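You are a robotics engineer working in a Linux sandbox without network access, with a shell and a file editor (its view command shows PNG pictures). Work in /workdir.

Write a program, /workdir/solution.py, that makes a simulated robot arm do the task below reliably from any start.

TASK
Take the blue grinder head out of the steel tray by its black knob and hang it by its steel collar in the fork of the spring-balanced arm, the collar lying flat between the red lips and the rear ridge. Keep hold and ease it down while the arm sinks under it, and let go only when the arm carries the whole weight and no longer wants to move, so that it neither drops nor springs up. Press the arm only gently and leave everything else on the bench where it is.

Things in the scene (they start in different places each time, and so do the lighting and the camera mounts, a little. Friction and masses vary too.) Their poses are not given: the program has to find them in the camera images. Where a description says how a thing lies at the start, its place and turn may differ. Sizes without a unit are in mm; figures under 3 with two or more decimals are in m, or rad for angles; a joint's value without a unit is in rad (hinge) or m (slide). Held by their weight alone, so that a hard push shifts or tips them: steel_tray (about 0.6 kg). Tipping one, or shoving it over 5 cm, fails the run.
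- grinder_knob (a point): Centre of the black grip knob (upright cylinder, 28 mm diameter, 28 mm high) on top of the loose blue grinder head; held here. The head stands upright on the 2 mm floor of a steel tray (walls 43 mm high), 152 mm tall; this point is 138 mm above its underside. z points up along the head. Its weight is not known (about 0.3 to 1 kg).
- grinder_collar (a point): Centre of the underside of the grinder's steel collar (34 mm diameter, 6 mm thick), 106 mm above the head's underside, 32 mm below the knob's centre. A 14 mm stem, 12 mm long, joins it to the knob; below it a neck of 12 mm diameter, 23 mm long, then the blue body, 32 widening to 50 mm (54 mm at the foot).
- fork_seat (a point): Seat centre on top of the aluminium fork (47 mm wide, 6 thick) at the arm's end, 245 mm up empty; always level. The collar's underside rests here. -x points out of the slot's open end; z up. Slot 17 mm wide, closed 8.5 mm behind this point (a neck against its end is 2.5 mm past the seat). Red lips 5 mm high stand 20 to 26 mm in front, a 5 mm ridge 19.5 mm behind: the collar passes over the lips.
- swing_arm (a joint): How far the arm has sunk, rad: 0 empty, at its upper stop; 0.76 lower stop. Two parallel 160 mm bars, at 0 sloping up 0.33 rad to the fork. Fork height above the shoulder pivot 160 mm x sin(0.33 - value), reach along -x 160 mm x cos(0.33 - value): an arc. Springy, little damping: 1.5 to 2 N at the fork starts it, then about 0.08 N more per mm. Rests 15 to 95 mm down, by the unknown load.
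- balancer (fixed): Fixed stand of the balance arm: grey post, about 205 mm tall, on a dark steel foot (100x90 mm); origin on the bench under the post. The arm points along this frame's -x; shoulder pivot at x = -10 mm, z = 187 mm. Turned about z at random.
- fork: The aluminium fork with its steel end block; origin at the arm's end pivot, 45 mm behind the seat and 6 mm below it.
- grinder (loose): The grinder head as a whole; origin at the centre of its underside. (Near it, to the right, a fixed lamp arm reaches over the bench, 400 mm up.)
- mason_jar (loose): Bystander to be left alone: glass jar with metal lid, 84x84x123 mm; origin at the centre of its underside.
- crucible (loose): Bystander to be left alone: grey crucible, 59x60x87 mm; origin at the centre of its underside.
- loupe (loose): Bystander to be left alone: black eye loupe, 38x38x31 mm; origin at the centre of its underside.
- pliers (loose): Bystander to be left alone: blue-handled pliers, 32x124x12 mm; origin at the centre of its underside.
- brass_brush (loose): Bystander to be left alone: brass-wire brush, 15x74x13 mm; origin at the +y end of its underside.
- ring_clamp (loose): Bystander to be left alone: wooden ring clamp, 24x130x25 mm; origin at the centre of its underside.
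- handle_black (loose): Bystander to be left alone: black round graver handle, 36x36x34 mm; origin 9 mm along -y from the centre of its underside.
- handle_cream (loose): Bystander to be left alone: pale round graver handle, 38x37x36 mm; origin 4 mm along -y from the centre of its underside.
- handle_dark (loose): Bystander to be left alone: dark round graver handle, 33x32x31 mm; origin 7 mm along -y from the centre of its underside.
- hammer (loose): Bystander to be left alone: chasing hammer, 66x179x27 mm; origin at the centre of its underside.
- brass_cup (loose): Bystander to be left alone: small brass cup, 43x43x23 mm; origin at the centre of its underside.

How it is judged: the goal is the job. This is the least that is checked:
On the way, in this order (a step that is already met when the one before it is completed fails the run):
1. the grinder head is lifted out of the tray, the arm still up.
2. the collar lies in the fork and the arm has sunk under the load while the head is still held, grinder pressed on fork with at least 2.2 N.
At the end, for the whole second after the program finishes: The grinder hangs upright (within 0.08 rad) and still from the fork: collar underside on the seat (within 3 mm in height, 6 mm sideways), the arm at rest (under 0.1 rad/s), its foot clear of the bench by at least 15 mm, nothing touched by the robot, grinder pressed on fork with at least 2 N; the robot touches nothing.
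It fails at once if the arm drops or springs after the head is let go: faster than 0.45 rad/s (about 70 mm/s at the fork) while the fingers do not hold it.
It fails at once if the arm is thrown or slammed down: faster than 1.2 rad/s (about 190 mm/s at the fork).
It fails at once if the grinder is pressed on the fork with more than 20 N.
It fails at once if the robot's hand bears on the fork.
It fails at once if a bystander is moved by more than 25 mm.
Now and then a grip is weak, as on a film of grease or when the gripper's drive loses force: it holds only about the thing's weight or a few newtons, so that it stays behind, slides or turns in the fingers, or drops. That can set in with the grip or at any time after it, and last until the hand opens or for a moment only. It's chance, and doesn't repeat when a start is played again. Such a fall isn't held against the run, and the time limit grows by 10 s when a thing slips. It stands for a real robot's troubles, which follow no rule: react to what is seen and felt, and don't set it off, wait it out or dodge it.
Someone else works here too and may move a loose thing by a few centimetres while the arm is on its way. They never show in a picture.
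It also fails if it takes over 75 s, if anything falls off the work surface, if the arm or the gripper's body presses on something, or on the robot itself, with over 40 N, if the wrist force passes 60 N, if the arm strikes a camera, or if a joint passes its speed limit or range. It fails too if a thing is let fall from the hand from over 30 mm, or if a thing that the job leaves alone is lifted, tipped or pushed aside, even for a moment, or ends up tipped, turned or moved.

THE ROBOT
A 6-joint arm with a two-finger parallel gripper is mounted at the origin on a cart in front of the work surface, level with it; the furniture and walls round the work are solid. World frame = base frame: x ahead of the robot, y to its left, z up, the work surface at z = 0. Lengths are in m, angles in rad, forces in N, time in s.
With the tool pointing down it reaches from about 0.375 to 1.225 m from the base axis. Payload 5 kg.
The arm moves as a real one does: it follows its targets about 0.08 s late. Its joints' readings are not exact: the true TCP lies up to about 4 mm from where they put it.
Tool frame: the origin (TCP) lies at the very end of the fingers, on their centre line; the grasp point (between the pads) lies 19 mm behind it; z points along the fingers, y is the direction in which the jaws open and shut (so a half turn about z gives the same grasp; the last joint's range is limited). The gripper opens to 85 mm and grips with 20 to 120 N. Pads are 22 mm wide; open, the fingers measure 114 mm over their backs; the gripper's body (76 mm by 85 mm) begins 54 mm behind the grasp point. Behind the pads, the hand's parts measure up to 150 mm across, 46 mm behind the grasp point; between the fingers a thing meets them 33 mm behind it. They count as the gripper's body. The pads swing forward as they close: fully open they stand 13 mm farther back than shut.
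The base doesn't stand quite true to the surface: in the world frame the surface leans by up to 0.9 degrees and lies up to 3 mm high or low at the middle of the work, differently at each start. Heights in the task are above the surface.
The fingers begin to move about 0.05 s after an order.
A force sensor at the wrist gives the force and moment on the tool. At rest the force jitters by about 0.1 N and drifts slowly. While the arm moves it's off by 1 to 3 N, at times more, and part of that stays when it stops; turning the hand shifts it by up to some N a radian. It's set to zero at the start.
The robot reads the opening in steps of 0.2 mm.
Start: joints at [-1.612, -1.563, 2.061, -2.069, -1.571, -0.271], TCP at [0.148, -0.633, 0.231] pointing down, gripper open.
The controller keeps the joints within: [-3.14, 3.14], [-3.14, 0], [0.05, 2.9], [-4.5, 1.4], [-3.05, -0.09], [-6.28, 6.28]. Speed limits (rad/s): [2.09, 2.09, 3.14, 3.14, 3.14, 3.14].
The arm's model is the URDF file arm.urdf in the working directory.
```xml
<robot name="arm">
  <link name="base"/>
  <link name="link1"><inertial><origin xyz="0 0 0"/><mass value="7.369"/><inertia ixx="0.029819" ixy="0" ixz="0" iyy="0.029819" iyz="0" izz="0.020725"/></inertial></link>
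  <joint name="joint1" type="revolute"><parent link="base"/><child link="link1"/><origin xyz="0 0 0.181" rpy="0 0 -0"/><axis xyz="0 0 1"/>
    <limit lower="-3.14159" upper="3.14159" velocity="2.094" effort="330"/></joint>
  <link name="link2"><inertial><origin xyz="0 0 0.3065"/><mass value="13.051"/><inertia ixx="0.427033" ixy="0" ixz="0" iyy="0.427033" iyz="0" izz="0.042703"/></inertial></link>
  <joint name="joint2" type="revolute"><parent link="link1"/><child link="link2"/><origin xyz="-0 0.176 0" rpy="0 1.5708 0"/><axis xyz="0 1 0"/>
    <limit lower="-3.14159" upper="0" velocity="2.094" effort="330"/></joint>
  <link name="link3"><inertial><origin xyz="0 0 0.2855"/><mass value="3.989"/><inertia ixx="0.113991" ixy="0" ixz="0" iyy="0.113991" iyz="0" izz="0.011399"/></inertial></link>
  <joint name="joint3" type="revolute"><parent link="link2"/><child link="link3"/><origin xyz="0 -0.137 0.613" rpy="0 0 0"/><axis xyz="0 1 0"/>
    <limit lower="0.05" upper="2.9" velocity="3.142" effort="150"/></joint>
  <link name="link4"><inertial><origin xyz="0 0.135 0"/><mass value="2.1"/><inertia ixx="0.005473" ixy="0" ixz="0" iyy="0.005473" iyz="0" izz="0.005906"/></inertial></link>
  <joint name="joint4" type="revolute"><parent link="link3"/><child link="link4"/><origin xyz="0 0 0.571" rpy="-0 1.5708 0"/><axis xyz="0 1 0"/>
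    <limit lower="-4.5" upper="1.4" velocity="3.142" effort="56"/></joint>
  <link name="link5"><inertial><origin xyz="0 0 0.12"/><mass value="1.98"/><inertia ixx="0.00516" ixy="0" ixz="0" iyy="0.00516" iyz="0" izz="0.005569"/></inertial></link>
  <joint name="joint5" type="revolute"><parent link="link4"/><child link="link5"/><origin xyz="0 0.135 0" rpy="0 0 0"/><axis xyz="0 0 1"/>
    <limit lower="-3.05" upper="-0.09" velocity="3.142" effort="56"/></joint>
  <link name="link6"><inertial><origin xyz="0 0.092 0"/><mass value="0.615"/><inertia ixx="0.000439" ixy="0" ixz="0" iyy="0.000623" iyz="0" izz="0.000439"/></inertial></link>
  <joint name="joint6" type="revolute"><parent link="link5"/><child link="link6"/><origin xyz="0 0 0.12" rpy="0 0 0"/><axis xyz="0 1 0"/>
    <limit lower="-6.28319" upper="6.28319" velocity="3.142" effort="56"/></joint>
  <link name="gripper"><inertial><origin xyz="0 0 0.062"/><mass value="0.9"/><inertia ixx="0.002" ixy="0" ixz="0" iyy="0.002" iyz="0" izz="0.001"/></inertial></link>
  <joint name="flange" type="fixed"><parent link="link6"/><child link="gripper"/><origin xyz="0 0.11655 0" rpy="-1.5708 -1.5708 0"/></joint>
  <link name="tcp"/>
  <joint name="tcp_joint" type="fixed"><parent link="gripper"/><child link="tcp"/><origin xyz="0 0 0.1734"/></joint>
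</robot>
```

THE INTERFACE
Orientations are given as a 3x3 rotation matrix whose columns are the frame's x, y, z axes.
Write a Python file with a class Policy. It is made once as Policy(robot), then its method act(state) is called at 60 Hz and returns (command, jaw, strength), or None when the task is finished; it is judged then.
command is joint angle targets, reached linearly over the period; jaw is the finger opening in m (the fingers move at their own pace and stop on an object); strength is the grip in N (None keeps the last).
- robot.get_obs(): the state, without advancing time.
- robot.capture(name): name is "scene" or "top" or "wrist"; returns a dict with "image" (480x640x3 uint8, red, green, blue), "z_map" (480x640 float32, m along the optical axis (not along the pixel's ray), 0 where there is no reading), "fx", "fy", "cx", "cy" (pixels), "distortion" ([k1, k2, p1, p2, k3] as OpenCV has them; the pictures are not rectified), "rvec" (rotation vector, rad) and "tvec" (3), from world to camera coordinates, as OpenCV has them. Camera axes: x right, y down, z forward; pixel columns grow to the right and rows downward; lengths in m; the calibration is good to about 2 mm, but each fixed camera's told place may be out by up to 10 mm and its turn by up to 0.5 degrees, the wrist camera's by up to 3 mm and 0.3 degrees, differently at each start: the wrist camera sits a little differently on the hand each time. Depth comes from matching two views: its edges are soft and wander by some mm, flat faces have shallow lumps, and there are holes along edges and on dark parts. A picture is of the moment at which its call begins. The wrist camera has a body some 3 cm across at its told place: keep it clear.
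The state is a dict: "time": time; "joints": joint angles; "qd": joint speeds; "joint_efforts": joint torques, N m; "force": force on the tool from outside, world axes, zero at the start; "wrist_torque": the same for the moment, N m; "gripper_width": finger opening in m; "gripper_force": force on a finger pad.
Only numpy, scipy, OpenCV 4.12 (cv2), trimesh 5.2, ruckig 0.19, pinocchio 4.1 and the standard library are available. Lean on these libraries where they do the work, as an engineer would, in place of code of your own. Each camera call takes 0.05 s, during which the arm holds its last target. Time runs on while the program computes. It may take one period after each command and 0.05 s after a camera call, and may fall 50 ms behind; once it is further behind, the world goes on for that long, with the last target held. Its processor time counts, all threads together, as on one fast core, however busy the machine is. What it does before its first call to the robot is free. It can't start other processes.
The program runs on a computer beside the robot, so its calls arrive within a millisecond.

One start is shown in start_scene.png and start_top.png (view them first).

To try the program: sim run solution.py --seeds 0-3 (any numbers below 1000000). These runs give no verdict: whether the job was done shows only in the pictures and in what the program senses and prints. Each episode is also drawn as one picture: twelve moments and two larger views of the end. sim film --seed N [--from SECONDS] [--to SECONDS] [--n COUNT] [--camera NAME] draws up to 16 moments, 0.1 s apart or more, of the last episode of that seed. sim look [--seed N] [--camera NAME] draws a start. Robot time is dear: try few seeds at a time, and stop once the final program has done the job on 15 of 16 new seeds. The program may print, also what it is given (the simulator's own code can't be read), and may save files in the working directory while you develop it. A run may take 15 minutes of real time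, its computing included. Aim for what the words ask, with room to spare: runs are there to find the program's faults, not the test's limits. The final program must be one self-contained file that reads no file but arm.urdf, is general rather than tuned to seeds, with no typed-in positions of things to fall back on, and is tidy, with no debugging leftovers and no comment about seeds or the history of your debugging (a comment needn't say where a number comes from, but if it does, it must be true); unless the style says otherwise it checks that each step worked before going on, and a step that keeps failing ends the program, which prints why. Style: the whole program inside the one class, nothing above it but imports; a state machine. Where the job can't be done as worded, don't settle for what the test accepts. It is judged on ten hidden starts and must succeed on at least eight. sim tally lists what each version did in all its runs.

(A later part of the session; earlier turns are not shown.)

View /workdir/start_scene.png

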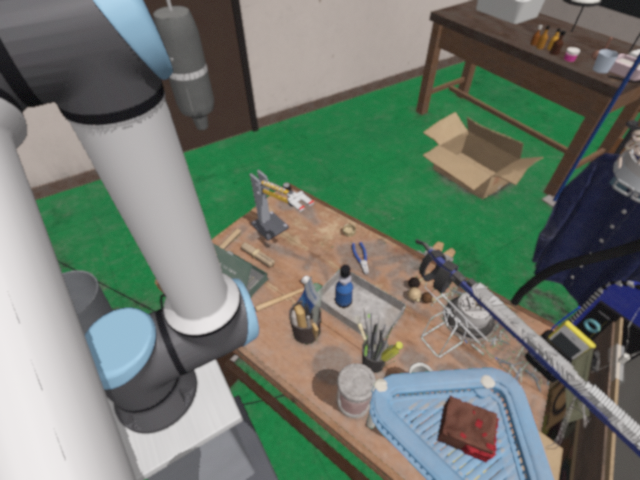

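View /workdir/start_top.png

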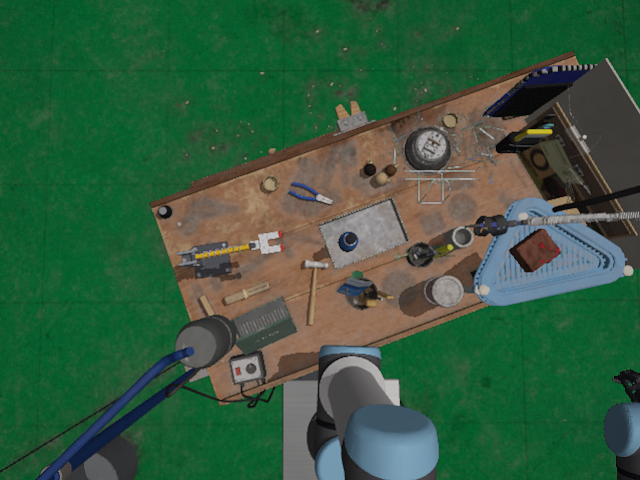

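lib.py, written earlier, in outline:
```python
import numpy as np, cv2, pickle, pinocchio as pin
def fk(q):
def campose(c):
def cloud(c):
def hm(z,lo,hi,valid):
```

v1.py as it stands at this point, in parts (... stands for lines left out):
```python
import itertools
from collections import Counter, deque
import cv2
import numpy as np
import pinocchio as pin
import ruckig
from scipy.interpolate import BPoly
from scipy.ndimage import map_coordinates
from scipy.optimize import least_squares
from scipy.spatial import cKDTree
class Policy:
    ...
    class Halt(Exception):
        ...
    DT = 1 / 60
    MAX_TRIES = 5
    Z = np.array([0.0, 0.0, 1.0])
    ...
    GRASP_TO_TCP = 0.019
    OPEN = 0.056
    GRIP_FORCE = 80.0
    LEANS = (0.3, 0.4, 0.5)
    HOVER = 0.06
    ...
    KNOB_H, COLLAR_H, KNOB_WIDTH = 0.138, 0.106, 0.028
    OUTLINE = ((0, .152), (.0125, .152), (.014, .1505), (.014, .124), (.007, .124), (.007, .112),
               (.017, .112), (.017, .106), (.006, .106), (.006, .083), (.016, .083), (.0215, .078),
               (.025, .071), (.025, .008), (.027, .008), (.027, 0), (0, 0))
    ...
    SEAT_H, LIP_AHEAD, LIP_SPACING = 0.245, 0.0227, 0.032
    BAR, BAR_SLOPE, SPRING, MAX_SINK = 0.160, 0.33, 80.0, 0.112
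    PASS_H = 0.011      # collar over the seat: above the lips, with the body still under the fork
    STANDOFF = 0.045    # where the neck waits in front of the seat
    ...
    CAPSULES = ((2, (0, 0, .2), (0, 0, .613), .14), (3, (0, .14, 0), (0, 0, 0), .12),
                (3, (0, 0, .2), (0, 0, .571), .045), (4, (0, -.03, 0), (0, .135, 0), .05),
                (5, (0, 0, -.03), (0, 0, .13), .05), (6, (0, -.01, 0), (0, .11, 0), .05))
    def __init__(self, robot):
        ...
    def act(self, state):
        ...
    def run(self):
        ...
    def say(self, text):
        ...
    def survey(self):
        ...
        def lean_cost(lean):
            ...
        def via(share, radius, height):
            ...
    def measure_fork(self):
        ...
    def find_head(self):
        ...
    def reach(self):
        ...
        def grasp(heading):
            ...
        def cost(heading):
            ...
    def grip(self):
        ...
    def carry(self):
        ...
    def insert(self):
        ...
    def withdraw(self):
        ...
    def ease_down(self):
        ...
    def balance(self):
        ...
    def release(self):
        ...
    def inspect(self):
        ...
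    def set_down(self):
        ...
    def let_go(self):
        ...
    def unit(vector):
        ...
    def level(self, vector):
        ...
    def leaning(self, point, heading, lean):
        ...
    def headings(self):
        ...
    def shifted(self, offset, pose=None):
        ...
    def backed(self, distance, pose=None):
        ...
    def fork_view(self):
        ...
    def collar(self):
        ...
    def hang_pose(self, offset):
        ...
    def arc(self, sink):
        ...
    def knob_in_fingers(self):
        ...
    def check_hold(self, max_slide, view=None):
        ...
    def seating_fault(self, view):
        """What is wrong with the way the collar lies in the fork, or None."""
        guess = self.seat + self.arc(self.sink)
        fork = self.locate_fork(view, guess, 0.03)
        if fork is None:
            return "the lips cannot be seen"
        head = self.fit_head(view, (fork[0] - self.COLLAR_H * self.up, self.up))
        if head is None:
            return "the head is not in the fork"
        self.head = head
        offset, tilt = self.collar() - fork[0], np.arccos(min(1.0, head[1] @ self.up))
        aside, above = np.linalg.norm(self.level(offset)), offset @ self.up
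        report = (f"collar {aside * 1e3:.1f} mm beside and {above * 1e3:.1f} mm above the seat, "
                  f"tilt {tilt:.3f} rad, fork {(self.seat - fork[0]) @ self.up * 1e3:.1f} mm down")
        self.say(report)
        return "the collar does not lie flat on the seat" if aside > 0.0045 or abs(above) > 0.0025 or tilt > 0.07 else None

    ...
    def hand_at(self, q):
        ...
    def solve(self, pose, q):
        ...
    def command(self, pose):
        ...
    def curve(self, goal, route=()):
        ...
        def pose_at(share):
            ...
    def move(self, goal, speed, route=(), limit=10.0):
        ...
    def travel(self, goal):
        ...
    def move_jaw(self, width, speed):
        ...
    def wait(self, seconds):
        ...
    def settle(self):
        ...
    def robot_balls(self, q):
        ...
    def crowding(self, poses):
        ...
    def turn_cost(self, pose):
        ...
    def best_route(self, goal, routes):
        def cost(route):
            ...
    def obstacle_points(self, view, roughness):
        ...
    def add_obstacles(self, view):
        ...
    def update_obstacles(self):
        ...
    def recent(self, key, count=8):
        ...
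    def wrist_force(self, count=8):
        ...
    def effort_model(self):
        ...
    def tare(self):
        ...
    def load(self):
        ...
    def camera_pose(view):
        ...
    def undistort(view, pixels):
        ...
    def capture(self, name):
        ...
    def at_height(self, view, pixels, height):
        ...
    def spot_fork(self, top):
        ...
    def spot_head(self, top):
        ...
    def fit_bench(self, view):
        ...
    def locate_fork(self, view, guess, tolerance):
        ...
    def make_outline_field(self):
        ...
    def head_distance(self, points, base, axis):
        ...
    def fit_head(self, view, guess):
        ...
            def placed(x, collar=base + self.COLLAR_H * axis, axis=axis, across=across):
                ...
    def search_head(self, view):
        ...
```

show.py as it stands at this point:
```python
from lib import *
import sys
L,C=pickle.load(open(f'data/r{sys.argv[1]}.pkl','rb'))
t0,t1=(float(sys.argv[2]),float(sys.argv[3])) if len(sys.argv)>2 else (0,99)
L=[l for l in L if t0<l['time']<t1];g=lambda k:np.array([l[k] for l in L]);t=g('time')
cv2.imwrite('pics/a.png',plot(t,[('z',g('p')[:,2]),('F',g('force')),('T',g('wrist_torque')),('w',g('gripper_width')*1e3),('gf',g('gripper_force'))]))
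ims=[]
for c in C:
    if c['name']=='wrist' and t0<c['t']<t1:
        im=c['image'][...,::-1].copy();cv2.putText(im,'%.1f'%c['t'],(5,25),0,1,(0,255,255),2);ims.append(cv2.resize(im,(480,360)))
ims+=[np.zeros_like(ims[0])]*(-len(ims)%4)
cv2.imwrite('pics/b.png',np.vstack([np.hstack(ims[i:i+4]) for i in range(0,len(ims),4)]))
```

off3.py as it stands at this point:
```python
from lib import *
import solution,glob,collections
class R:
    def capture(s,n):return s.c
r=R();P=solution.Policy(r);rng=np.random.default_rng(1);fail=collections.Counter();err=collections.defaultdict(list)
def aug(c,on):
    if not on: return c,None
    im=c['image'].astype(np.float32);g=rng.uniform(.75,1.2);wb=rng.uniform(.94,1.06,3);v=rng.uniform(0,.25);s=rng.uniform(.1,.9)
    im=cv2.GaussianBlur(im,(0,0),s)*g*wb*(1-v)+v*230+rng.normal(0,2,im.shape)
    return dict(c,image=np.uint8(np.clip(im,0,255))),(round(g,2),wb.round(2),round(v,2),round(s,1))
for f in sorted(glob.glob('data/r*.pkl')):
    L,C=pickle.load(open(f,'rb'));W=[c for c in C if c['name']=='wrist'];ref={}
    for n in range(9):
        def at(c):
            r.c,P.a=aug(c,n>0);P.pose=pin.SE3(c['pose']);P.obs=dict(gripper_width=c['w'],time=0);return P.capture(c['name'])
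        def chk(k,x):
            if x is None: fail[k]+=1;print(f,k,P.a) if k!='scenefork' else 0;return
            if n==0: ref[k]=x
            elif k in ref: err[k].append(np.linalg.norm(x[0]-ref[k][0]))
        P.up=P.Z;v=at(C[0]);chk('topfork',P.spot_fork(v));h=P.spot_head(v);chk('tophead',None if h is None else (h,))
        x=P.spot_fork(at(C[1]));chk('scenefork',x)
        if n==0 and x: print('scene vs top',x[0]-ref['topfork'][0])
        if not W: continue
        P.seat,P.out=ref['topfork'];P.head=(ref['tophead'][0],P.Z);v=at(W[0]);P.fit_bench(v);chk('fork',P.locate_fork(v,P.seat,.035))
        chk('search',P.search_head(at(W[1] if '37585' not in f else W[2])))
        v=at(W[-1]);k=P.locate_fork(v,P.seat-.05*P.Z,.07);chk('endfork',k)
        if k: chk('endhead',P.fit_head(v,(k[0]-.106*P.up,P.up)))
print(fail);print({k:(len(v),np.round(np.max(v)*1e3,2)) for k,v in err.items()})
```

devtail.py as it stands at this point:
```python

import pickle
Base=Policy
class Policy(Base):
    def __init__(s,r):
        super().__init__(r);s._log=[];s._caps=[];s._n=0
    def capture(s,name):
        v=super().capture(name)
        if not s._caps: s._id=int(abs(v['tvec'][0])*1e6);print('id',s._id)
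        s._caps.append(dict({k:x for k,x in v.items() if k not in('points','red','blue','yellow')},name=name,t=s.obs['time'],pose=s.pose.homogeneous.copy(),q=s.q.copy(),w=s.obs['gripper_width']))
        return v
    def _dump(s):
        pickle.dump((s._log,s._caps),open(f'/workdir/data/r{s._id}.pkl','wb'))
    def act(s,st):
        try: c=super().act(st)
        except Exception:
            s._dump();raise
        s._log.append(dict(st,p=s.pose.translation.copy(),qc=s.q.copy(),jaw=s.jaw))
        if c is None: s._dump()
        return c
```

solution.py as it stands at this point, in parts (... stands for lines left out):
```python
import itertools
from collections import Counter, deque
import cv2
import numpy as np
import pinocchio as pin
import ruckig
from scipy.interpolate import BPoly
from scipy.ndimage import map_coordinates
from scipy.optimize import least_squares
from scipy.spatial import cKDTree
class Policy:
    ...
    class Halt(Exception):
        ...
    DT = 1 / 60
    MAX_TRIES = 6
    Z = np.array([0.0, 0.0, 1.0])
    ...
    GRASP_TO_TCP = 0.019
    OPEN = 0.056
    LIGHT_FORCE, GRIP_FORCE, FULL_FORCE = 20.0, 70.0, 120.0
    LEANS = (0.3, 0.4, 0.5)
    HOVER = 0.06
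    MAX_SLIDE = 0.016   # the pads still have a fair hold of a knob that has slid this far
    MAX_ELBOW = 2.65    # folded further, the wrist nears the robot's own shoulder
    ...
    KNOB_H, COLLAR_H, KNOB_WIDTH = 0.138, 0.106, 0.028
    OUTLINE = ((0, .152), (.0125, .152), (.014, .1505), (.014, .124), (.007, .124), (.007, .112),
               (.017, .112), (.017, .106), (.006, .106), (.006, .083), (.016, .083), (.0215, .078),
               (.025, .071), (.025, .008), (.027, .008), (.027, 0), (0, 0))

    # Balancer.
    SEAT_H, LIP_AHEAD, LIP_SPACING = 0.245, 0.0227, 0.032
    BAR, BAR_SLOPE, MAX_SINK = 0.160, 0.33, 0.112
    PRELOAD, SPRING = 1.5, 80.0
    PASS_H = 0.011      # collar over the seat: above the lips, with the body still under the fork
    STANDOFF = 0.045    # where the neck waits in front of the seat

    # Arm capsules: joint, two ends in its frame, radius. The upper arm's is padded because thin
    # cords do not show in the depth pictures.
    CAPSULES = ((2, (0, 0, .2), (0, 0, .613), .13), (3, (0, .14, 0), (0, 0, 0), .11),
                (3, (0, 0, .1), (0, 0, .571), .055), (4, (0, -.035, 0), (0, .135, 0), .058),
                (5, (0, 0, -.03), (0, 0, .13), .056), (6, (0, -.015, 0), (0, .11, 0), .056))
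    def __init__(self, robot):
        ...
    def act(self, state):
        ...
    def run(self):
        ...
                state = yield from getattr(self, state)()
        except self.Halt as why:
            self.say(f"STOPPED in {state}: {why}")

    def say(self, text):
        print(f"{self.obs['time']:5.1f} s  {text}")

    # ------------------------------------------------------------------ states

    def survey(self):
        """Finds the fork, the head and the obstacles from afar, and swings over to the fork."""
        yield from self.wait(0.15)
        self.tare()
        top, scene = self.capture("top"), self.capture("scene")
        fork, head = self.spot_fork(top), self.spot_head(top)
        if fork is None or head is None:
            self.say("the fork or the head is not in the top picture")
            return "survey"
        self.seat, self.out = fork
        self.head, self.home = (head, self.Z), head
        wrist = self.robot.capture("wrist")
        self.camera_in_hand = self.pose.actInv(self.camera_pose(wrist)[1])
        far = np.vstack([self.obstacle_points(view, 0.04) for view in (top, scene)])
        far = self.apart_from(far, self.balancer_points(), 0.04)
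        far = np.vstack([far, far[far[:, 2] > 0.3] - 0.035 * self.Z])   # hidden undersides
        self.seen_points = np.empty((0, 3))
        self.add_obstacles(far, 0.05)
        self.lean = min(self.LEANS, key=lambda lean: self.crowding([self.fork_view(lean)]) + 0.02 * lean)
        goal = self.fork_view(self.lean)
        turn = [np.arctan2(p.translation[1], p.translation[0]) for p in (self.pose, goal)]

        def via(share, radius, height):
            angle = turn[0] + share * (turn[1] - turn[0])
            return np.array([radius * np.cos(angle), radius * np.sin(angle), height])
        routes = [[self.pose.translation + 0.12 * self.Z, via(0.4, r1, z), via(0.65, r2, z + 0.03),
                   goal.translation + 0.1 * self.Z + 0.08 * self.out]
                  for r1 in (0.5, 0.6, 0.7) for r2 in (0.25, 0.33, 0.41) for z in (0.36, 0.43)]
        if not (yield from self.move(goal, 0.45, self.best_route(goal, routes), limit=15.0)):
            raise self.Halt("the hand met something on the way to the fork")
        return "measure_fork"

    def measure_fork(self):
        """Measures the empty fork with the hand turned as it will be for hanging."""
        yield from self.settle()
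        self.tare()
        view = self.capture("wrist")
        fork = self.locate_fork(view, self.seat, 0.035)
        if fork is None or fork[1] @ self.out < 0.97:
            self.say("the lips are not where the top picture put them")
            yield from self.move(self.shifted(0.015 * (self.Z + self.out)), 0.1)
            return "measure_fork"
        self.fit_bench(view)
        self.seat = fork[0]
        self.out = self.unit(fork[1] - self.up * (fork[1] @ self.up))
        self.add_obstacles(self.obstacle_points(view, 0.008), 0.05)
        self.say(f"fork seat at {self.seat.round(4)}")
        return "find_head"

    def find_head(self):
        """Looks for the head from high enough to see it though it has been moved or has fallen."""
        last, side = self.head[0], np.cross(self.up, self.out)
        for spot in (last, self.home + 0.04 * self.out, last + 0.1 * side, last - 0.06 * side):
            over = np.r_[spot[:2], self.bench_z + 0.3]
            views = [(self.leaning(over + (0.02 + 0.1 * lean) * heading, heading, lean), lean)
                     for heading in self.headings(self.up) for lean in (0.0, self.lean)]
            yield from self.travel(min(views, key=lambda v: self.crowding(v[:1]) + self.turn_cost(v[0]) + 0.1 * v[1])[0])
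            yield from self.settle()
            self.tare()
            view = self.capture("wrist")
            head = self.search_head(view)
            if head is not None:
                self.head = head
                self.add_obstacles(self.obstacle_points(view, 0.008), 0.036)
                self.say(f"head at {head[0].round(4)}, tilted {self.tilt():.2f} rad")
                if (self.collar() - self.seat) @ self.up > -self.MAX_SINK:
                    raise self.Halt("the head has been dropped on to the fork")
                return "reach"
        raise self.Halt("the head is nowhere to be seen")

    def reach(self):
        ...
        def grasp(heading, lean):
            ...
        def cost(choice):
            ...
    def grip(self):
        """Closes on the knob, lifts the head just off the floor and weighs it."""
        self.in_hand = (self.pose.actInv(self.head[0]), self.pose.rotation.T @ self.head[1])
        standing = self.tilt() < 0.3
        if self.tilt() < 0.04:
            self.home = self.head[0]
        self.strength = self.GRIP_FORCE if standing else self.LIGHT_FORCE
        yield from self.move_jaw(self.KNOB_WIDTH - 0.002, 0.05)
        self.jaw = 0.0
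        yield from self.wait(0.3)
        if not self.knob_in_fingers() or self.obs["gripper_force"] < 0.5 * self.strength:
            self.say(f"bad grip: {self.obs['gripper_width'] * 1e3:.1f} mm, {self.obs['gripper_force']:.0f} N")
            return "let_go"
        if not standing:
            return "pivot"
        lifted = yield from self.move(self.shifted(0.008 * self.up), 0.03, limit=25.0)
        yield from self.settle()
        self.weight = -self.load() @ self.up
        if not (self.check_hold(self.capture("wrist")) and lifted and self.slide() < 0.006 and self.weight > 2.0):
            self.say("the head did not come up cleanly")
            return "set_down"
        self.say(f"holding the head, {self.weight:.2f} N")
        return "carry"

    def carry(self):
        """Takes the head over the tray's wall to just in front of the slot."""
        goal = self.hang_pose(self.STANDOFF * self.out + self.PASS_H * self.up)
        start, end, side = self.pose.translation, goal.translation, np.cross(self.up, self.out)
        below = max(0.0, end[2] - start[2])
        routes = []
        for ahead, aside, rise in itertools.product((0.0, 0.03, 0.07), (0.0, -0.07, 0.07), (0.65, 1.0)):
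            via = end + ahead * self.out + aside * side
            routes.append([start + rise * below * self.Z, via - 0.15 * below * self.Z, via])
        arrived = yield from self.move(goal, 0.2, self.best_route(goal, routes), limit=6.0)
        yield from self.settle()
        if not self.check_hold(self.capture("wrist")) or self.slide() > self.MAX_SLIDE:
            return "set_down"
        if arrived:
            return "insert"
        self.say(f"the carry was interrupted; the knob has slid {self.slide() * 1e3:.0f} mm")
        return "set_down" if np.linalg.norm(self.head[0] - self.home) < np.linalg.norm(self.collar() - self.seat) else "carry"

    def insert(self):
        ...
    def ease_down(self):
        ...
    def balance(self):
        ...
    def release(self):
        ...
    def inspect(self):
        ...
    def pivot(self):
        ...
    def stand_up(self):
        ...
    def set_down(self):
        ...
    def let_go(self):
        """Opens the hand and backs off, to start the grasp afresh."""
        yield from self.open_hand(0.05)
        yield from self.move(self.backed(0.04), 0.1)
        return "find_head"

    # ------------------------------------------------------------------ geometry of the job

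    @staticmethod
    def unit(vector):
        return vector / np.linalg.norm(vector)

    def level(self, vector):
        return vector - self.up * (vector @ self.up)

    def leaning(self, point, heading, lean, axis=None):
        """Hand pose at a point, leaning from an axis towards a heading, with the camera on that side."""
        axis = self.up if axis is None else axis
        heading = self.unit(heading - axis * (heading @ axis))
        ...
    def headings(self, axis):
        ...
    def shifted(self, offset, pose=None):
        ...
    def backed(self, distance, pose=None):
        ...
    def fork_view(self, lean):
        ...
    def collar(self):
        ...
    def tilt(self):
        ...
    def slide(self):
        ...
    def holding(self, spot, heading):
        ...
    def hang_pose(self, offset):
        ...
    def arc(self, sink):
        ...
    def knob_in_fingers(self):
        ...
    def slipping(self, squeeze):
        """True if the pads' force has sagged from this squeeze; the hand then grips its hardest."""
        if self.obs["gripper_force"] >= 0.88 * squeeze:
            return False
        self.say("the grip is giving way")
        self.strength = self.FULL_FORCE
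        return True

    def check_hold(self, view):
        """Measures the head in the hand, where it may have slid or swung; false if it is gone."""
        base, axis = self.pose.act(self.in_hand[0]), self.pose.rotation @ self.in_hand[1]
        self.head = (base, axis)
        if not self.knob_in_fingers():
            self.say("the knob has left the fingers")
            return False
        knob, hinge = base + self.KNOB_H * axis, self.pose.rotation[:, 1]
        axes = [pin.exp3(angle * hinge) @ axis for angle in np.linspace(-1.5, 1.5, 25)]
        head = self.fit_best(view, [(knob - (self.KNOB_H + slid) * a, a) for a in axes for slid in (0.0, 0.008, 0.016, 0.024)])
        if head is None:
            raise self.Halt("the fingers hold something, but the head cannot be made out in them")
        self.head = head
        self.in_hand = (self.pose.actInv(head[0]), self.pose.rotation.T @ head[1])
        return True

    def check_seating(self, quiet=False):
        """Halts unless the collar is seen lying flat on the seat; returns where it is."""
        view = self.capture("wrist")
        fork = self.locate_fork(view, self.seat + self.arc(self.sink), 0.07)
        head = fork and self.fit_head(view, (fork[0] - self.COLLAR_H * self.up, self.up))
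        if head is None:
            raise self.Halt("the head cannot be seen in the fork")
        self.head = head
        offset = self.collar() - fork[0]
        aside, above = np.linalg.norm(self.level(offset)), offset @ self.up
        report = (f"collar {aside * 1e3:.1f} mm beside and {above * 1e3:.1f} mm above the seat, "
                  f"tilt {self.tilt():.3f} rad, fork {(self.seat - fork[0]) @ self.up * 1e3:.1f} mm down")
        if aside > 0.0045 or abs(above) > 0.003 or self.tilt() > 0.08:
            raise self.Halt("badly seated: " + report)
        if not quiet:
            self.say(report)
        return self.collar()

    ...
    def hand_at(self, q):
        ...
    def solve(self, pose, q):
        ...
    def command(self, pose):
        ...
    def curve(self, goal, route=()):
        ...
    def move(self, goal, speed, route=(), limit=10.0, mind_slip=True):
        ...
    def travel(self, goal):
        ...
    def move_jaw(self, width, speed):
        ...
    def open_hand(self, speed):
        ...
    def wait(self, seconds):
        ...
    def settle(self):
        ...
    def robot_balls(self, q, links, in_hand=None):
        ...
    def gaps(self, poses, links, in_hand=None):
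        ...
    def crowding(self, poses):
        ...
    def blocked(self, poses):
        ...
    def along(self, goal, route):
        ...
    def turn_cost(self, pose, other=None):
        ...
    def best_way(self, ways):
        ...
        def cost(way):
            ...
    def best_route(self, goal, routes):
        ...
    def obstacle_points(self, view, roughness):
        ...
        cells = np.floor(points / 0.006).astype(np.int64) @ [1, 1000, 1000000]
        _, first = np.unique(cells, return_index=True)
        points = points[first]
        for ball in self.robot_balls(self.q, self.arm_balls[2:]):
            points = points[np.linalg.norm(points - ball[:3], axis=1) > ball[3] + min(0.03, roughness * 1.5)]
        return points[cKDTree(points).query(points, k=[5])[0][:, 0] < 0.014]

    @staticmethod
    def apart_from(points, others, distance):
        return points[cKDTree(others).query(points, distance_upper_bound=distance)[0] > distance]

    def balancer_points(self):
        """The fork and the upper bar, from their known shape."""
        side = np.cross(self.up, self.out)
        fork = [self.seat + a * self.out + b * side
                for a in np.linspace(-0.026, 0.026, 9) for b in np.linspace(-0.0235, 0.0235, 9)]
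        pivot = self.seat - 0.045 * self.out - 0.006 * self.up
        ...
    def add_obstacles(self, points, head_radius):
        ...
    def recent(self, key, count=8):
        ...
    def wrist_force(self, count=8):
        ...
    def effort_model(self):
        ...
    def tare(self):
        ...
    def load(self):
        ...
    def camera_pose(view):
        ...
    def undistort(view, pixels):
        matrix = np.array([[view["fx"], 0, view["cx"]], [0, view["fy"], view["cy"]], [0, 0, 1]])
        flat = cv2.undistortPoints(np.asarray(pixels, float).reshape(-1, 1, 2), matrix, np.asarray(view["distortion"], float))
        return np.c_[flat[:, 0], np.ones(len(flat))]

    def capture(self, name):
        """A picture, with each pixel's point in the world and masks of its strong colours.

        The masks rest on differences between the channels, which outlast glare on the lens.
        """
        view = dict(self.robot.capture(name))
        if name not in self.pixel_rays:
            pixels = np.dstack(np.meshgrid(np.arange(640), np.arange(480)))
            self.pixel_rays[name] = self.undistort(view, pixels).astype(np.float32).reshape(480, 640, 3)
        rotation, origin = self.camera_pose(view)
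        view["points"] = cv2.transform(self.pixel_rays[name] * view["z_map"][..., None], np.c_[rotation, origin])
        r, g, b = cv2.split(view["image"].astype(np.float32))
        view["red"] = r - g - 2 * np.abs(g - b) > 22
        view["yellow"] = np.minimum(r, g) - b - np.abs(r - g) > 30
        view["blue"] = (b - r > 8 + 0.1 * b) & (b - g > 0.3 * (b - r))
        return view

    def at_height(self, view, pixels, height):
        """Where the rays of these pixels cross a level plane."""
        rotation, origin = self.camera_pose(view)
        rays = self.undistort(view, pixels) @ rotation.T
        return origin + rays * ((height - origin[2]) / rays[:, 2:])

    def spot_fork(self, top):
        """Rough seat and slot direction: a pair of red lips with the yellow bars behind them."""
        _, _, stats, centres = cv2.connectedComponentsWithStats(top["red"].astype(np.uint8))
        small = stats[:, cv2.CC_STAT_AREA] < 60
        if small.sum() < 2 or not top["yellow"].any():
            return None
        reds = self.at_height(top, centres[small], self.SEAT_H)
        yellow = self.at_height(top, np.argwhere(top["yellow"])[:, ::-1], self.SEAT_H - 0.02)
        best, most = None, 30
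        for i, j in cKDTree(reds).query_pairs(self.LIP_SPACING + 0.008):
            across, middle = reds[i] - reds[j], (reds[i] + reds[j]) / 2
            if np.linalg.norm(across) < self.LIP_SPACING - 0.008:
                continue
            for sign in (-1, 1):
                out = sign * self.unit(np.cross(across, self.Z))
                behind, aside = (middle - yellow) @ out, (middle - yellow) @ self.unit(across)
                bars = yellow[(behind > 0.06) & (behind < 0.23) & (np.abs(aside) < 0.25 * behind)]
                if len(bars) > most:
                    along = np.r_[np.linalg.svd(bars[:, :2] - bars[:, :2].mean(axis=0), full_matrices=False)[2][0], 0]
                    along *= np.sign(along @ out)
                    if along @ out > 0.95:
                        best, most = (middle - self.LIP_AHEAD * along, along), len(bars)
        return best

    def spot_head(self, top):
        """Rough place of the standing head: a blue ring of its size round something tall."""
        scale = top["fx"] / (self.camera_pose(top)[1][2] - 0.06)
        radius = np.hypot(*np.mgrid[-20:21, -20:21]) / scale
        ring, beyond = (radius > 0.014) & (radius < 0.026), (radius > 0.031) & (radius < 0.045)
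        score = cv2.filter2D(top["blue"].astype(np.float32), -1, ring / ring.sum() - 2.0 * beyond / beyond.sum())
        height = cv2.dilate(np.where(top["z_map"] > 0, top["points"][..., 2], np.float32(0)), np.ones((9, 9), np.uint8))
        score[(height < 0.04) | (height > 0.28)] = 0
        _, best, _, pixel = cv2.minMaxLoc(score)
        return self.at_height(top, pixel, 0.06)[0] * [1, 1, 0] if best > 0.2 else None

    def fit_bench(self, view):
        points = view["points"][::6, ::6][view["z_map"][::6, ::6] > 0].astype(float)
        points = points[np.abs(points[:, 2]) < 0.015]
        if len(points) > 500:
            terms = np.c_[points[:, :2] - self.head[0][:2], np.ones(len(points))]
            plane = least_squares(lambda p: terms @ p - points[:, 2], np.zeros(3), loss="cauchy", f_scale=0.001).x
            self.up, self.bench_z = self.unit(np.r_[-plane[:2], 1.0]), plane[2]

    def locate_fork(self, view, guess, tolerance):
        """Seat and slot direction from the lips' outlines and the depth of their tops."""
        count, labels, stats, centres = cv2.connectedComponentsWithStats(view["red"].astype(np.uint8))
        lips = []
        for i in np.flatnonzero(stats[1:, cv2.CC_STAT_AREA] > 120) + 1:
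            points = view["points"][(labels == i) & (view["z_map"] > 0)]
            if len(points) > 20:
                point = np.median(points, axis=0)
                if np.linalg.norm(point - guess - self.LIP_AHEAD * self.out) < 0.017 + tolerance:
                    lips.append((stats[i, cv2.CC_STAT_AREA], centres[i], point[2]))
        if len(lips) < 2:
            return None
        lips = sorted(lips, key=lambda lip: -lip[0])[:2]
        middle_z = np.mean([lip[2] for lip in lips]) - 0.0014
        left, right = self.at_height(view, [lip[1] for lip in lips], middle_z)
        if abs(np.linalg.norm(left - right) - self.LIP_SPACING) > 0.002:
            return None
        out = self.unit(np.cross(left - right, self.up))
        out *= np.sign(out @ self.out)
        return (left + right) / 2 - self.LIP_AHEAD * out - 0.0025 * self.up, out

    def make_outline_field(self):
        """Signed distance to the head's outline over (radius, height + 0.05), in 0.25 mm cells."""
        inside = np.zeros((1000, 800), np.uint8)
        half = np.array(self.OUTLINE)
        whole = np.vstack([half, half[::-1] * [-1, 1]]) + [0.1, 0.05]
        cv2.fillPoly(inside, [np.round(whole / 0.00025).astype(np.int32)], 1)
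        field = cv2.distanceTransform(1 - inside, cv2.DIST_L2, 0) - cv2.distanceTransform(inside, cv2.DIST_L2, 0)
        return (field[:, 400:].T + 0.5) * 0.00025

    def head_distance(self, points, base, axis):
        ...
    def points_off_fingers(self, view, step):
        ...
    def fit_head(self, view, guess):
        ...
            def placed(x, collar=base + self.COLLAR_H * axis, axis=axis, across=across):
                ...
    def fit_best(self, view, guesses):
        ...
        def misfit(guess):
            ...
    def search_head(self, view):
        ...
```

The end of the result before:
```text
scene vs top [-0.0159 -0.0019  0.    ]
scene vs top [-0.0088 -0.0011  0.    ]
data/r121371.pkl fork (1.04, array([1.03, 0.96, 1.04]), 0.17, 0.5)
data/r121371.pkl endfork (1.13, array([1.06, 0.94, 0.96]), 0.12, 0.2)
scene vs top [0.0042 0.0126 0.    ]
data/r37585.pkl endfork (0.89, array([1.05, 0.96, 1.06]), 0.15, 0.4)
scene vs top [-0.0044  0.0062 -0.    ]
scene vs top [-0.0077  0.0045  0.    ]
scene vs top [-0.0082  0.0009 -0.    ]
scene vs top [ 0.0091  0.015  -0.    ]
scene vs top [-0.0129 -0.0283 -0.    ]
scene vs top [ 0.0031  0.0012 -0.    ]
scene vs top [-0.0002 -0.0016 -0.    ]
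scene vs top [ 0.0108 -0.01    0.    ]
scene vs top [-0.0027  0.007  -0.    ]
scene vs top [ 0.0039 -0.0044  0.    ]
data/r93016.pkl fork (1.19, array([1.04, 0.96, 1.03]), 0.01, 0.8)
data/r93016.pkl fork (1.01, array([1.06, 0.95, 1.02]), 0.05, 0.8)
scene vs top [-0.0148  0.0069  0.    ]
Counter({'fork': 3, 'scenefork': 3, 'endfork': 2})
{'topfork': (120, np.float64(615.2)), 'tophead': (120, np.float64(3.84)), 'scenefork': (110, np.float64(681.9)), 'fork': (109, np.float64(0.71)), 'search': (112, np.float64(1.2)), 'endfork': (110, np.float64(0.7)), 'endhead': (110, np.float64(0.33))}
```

```bash
cd /workdir; cat > edit7.py <<'E'
exec(open('edit.py').read().split("rep('''")[0])
rep('''view["red"] = r - g - 2 * np.abs(g - b) > 22''','''view["redness"] = r - g - 2 * np.abs(g - b)''')
rep("    STANDOFF = 0.045","    RED_LEVELS = (24, 38, 14, 55)   # tried in turn, as the light's colour varies\n    STANDOFF = 0.045")
between("    def spot_fork","    def spot_head",'''    def spot_fork(self, view):
        """Rough seat and slot direction: a pair of red lips with the yellow bars behind them."""
        if not view["yellow"].any():
            return None
        yellow = self.at_height(view, np.argwhere(view["yellow"])[:, ::-1], self.SEAT_H - 0.02)
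        points = view["points"][view["z_map"] > 0]
        raised = points[np.abs(points[:, 2] - self.SEAT_H) < 0.03]
        for level in self.RED_LEVELS:
            _, _, stats, centres = cv2.connectedComponentsWithStats((view["redness"] > level).astype(np.uint8))
            small = (stats[:, cv2.CC_STAT_AREA] > 2) & (stats[:, cv2.CC_STAT_AREA] < 60)
            if small.sum() < 2:
                continue
            reds = self.at_height(view, centres[small], self.SEAT_H)
            for (i, j), sign in itertools.product(cKDTree(reds).query_pairs(self.LIP_SPACING + 0.007), (-1, 1)):
                across, middle = reds[i] - reds[j], (reds[i] + reds[j]) / 2
                out = sign * self.unit(np.cross(across, self.Z))
                behind, aside = (middle - yellow) @ out, (middle - yellow) @ self.unit(across)
                bars = yellow[(behind > 0.03) & (behind < 0.24) & (np.abs(aside) < 0.25 * behind)]
                if len(bars) < 30 or np.linalg.norm(across) < self.LIP_SPACING - 0.007:
                    continue
                along = np.linalg.svd(bars - np.median(bars, axis=0), full_matrices=False)[2][0]
                along *= np.sign(along @ out)
                near, far = np.percentile((middle - bars) @ along, [10, 90])
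                in_line = np.median(np.abs((middle - bars) @ np.cross(along, self.Z))) < 0.012
                seat = middle - self.LIP_AHEAD * along
                solid = (np.linalg.norm(raised - seat, axis=1) < 0.04).sum() > 10
                if along @ out > 0.95 and 0.06 < near < 0.12 and far > 0.15 and in_line and solid:
                    return seat, along
        return None

''')
between("    def locate_fork","    def make_outline_field",'''    def locate_fork(self, view, guess, tolerance):
        """Seat and slot direction from the lips' outlines and the depth of their tops."""
        for level in self.RED_LEVELS:
            _, labels, stats, centres = cv2.connectedComponentsWithStats((view["redness"] > level).astype(np.uint8))
            areas, lips = stats[:, cv2.CC_STAT_AREA], {}
            for i in np.flatnonzero((areas > 120) & (areas < 3000))[:30]:
                points = view["points"][(labels == i) & (view["z_map"] > 0)]
                if len(points) > 20:
                    point = np.median(points, axis=0)
                    if np.linalg.norm(point - guess - self.LIP_AHEAD * self.out) < 0.017 + tolerance:
                        lips[i] = point[2]
            for i, j in itertools.combinations(lips, 2):
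                left, right = self.at_height(view, centres[[i, j]], (lips[i] + lips[j]) / 2 - 0.0014)
                out = self.unit(np.cross(left - right, self.up))
                out *= np.sign(out @ self.out)
                alike = 0.7 < areas[i] / areas[j] < 1.4 and abs(lips[i] - lips[j]) < 0.004
                if alike and abs(np.linalg.norm(left - right) - self.LIP_SPACING) < 0.0015 and out @ self.out > 0.97:
                    return (left + right) / 2 - self.LIP_AHEAD * out - 0.0025 * self.up, out
        return None

''')
rep("if fork is None or fork[1] @ self.out < 0.97:","if fork is None:")
rep("self.unit(fork[1] - self.up * (fork[1] @ self.up))","self.unit(self.level(fork[1]))")
rep("self.spot_fork(top), self.spot_head(top)","self.spot_fork(top) or self.spot_fork(scene), self.spot_head(top)")
rep("if best > 0.2 else None","if best > 0.12 else None")
rep("the fork or the head is not in the top picture","the fork or the head cannot be made out from afar")
rep("the lips are not where the top picture put them","the lips are not where they seemed to be")
rep("self.say(f\"fork seat at {self.seat.round(4)}\")","self.say(f\"fork seat at {self.in_mm(self.seat)}\")")
rep("head at {head[0].round(4)}","head at {self.in_mm(head[0])}")
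rep("    # ------------------------------------------------------------------ states",'''    @staticmethod
    def in_mm(point):
        return "({:.0f}, {:.0f}, {:.0f}) mm".format(*(point * 1e3))

    # ------------------------------------------------------------------ states''')
s=s.replace('self.check_hold(self.capture("wrist"))','self.check_hold()')
rep('''        view = self.capture("wrist")
        if not self.check_hold(view):
            return "let_go"
        fork = self.locate_fork(view, self.seat, 0.02)''','''        if not self.check_hold():
            return "let_go"
        fork = self.look(lambda view: self.locate_fork(view, self.seat, 0.02))''')
rep("def check_hold(self, view):","def check_hold(self):")
rep('''        head = self.fit_best(view, [(knob - (self.KNOB_H + slid) * a, a) for a in axes for slid in (0.0, 0.008, 0.016, 0.024)])
        if head is None:
''','''        guesses = [(knob - (self.KNOB_H + slid) * a, a) for a in axes for slid in (0.0, 0.008, 0.016, 0.024)]
        head = self.look(lambda view: self.fit_best(view, guesses))
        if head is None:
''')
between('''        view = self.capture("wrist")
        fork = self.locate_fork(view, self.seat + self.arc''','''        offset = self.collar() - fork[0]''','''        def both(view):
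            fork = self.locate_fork(view, self.seat + self.arc(self.sink), 0.07)
            head = fork and self.fit_head(view, (fork[0] - self.COLLAR_H * self.up, self.up))
            return head and (fork, head)
        seen = self.look(both)
        if seen is None:
            raise self.Halt("the head cannot be seen in the fork")
        fork, self.head = seen
''')
rep("    def at_height(self",'''    def look(self, find):
        """What a finder makes of a wrist picture; a few pictures are tried before giving None."""
        for _ in range(4):
            found = find(self.capture("wrist"))
            if found is not None:
                return found
        return None

    def at_height(self''')
open('solution.py','w').write(s)
E
python3 edit7.py; sed -i "s/range(9)/range(16)/; s/if n==0 and x: print.*//" off3.py; python3 off3.py
for s in $(seq 200 259); do sim look --seed $s --camera top; done > looks.txt
cat > off4.py <<'E'
from lib import *
import solution,glob
class R:
    def capture(s,n):return s.c
r=R();P=solution.Policy(r);c0=pickle.load(open('data/p0.pkl','rb'))['top'];o=[]
fs=[l.split()[-1] for l in open('looks.txt')]+[f'pics/look_{i}.png' for i in range(5,25)]
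for f in fs:
    im=cv2.imread(f);r.c=dict(c0,image=im[...,::-1].copy(),z_map=np.full((480,640),1.25,np.float32));v=P.capture('top')
    a=P.spot_fork(v);v['points'][...,2]=0;v['points'][150:340,150:500,2]=.1;b=P.spot_head(v)
    K=np.array([[c0['fx'],0,c0['cx']],[0,c0['fy'],c0['cy']],[0,0,1]]);pr=lambda p:tuple(np.int32(cv2.projectPoints(p[None],np.array(c0['rvec']),np.array(c0['tvec']),K,None)[0].ravel()).tolist())
    if a is None or b is None: print(f,a,b)
    if a: cv2.line(im,pr(a[0]),pr(a[0]+.06*a[1]),(0,255,0),2)
    if b is not None: cv2.circle(im,pr(b+[0,0,.06]),14,(255,0,255),2)
    o.append(im[160:310,200:420])
cv2.imwrite('pics/a.png',np.vstack([np.hstack(o[i:i+8]) for i in range(0,80,8)]))
E
python3 off4.py
```

View /workdir/pics/a.png

```text
data/r121371.pkl topfork (1.01, array([0.98, 1.06, 0.96]), 0.14, 0.6)
data/r121371.pkl topfork (1.04, array([0.94, 1.04, 1.  ]), 0.06, 0.3)
data/r88108.pkl topfork (1.04, array([0.96, 1.04, 0.96]), 0.03, 0.2)
data/r88108.pkl topfork (0.99, array([0.94, 1.04, 0.98]), 0.02, 0.6)
Counter({'scenefork': 143, 'topfork': 4})
{'topfork': (221, np.float64(1.77)), 'tophead': (225, np.float64(3.84)), 'fork': (210, np.float64(0.48)), 'search': (210, np.float64(1.41)), 'endfork': (210, np.float64(0.93)), 'endhead': (210, np.float64(0.43)), 'scenefork': (58, np.float64(749.05))}
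```

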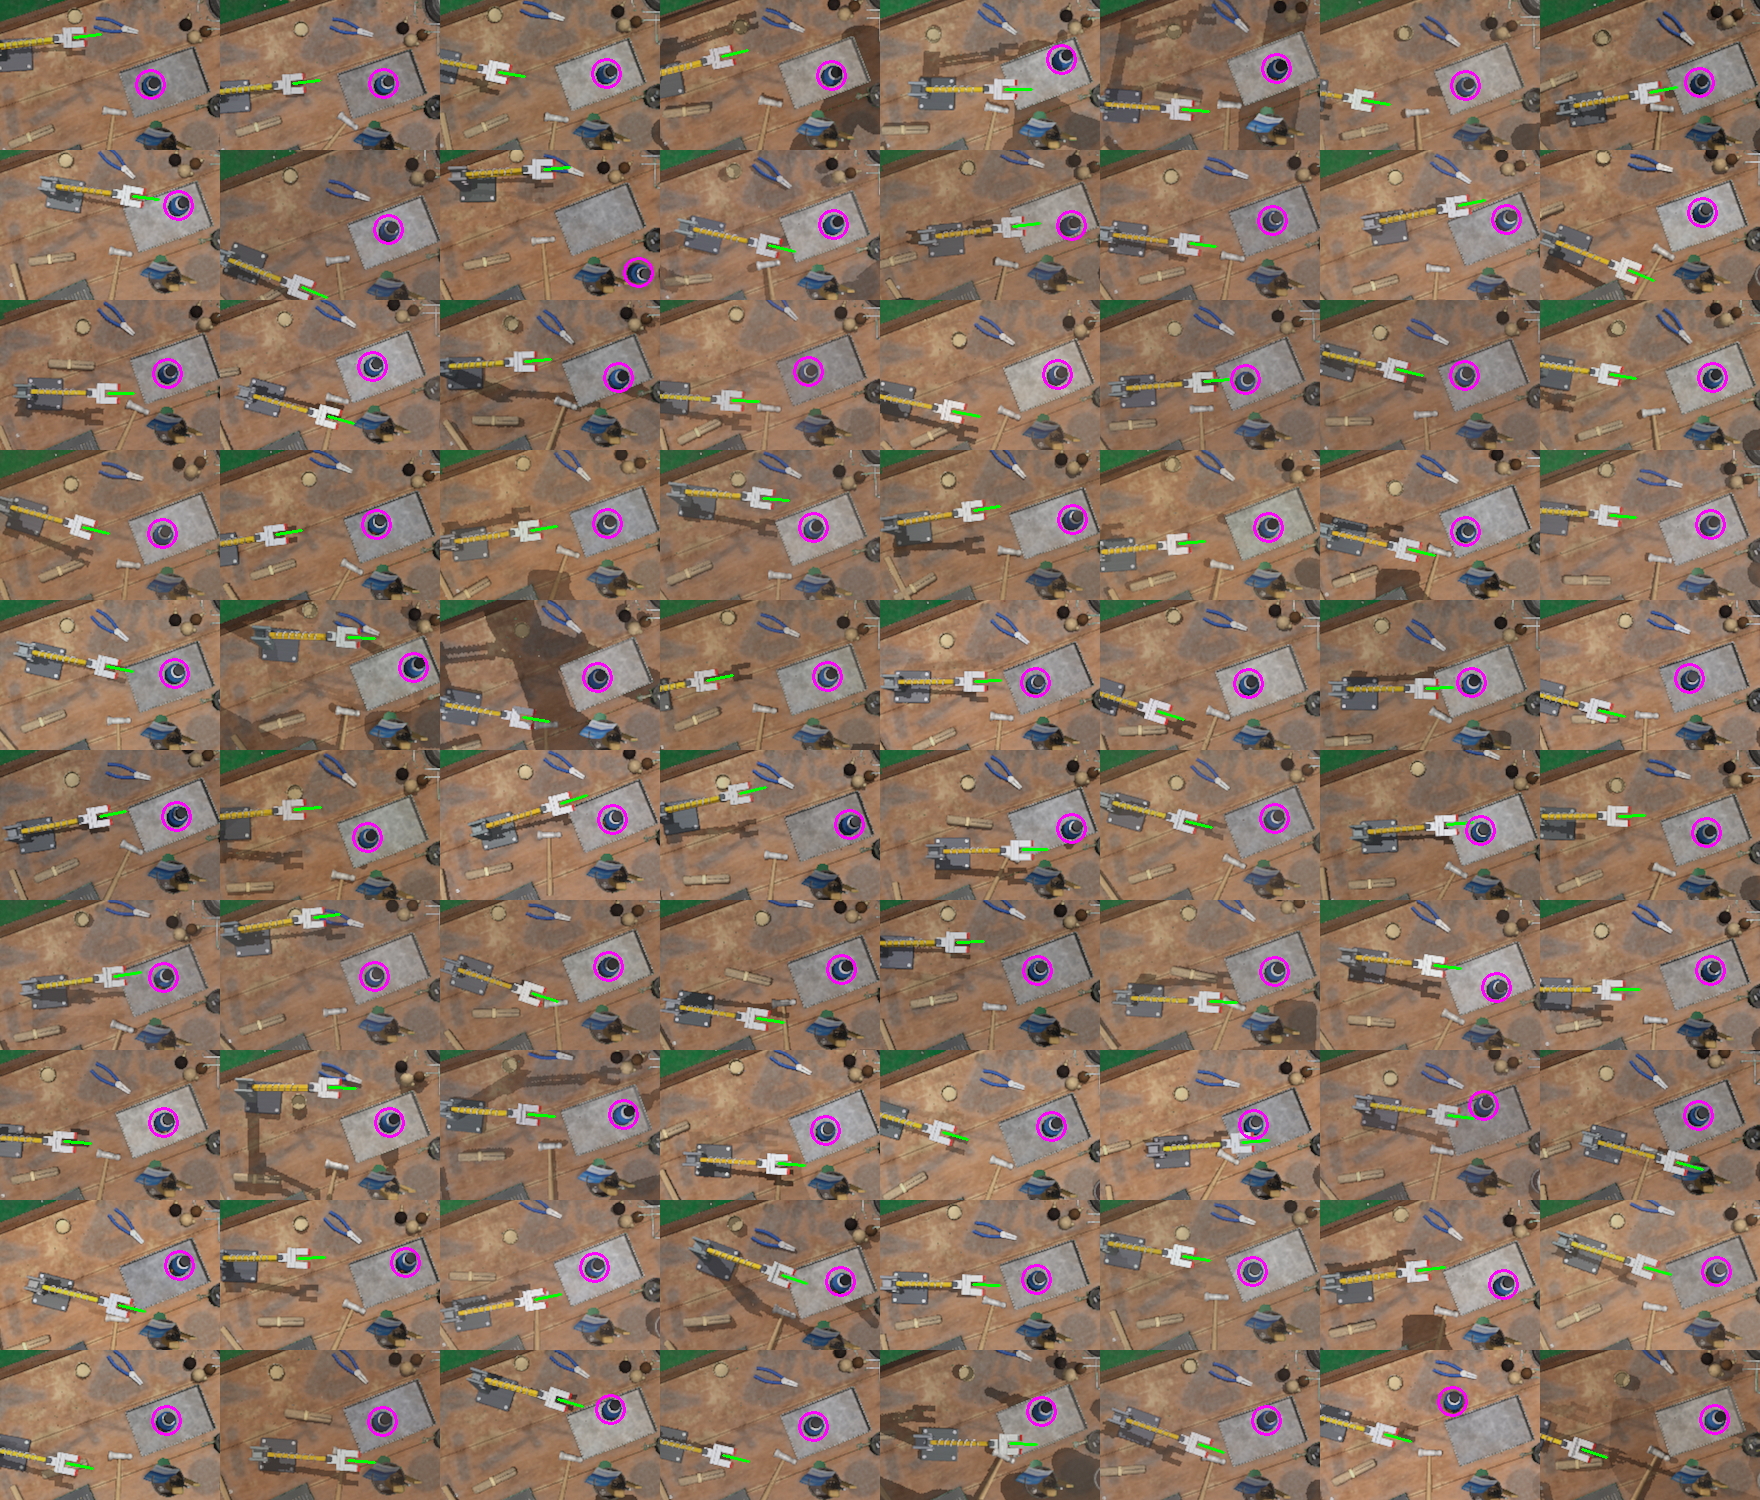

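```bash
cd /workdir; cat > edit8.py <<'E'
exec(open('edit.py').read().split("rep('''")[0])
rep("self.spot_fork(top) or self.spot_fork(scene), self.spot_head(top)","self.spot_fork(top, 50) or self.spot_fork(top, 28), self.spot_head(top)")
rep('''view["yellow"] = np.minimum(r, g) - b - np.abs(r - g) > 30''','''view["yellowness"] = np.minimum(r, g) - b - np.abs(r - g)''')
rep("def spot_fork(self, view):","def spot_fork(self, view, yellow_level):")
rep('''        if not view["yellow"].any():
            return None
        yellow = self.at_height(view, np.argwhere(view["yellow"])[:, ::-1], self.SEAT_H - 0.02)''','''        pixels = np.argwhere(view["yellowness"] > yellow_level)[:, ::-1]
        if not len(pixels):
            return None
        yellow = self.at_height(view, pixels, self.SEAT_H - 0.02)''')
rep("and masks of its strong colours.","and how red, yellow or blue it is.")
rep("The masks rest on","The colours rest on")
open('solution.py','w').write(s)
E
python3 edit8.py; sed -i "s/P.spot_fork(v)/(P.spot_fork(v,50) or P.spot_fork(v,28))/; s/x=P.spot_fork(at(C\[1\]));chk('scenefork',x)/at(C[1])/" off3.py off4.py; python3 off3.py; python3 off4.py
sed -i "s/'points','red','blue','yellow'/'points','redness','blue','yellowness'/" devtail.py; cat solution.py devtail.py > dev.py; sim run dev.py --seeds 100,106,209,210
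```

```text
Counter()
{'topfork': (225, np.float64(1.11)), 'tophead': (225, np.float64(3.84)), 'fork': (210, np.float64(0.48)), 'search': (210, np.float64(1.41)), 'endfork': (210, np.float64(0.93)), 'endhead': (210, np.float64(0.43))}
seed 100: ran (27.65 s, 0.37 s of it while the program computed)
  peaks (forces smoothed over 0.04 s; joint_speed as a share of its limit): {'wrist_N': 3.99, 'joint_speed': 0.38}
  printed:
    id 32823
      4.0 s  fork seat at (541, 166, 246) mm
      6.8 s  head at (563, -67, 3) mm, tilted 0.00 rad
     13.4 s  holding the head, 3.17 N
     23.3 s  balanced, 0.05 N left on the hand
     23.3 s  collar 0.3 mm beside and -0.4 mm above the seat, tilt 0.002 rad, fork 17.1 mm down
     26.0 s  collar 0.3 mm beside and -0.2 mm above the seat, tilt 0.003 rad, fork 17.8 mm down
     26.3 s  DONE: the head hangs still, 0.6 mm from where it was let go
seed 106: ran (31.78 s, 0.4 s of it while the program computed)
  peaks (forces smoothed over 0.04 s; joint_speed as a share of its limit): {'wrist_N': 8.77, 'joint_speed': 0.41}
  printed:
    id 37585
      4.0 s  fork seat at (520, 138, 247) mm
      6.7 s  head at (563, -65, 3) mm, tilted 0.00 rad
     13.4 s  holding the head, 7.75 N
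     27.4 s  balanced, -0.01 N left on the hand
     27.4 s  collar 0.3 mm beside and -0.4 mm above the seat, tilt 0.003 rad, fork 76.6 mm down
     30.1 s  collar 0.2 mm beside and -0.3 mm above the seat, tilt 0.003 rad, fork 76.3 mm down
     30.4 s  DONE: the head hangs still, 0.5 mm from where it was let go
seed 209: ran (29.27 s, 0.39 s of it while the program computed)
  peaks (forces smoothed over 0.04 s; joint_speed as a share of its limit): {'wrist_N': 9.18, 'joint_speed': 0.34}
  printed:
    id 82105
      3.9 s  fork seat at (408, 166, 249) mm
      6.7 s  head at (552, -50, 7) mm, tilted 0.01 rad
     13.2 s  holding the head, 8.15 N
     24.9 s  balanced, 0.01 N left on the hand
     24.9 s  collar 0.1 mm beside and -0.4 mm above the seat, tilt 0.001 rad, fork 80.9 mm down
     27.6 s  collar 0.5 mm beside and -0.5 mm above the seat, tilt 0.003 rad, fork 80.6 mm down
     27.9 s  DONE: the head hangs still, 0.3 mm from where it was let go
seed 210: ran (36.22 s, 0.9 s of it while the program computed)
  peaks (forces smoothed over 0.04 s; joint_speed as a share of its limit): {'wrist_N': 8.9, 'joint_speed': 0.45}; upsets: ['grinder was moved 23 mm at 12.0 s']
  printed:
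    id 42219
      3.9 s  fork seat at (647, 92, 245) mm
     10.1 s  head at (404, -162, 0) mm, tilted 0.01 rad
     12.8 s  the head has moved
     19.6 s  holding the head, 7.92 N
     31.9 s  balanced, -0.01 N left on the hand
     31.9 s  collar 0.6 mm beside and -0.3 mm above the seat, tilt 0.005 rad, fork 78.6 mm down
     34.5 s  collar 0.6 mm beside and 0.0 mm above the seat, tilt 0.003 rad, fork 78.7 mm down
     34.9 s  DONE: the head hangs still, 0.5 mm from where it was let go
seed 100 drawn, picture: /workdir/pics/film_33_100.png
seed 106 drawn, picture: /workdir/pics/film_33_106.png
seed 209 drawn, picture: /workdir/pics/film_33_209.png
seed 210 drawn, picture: /workdir/pics/film_33_210.png
4 run
```

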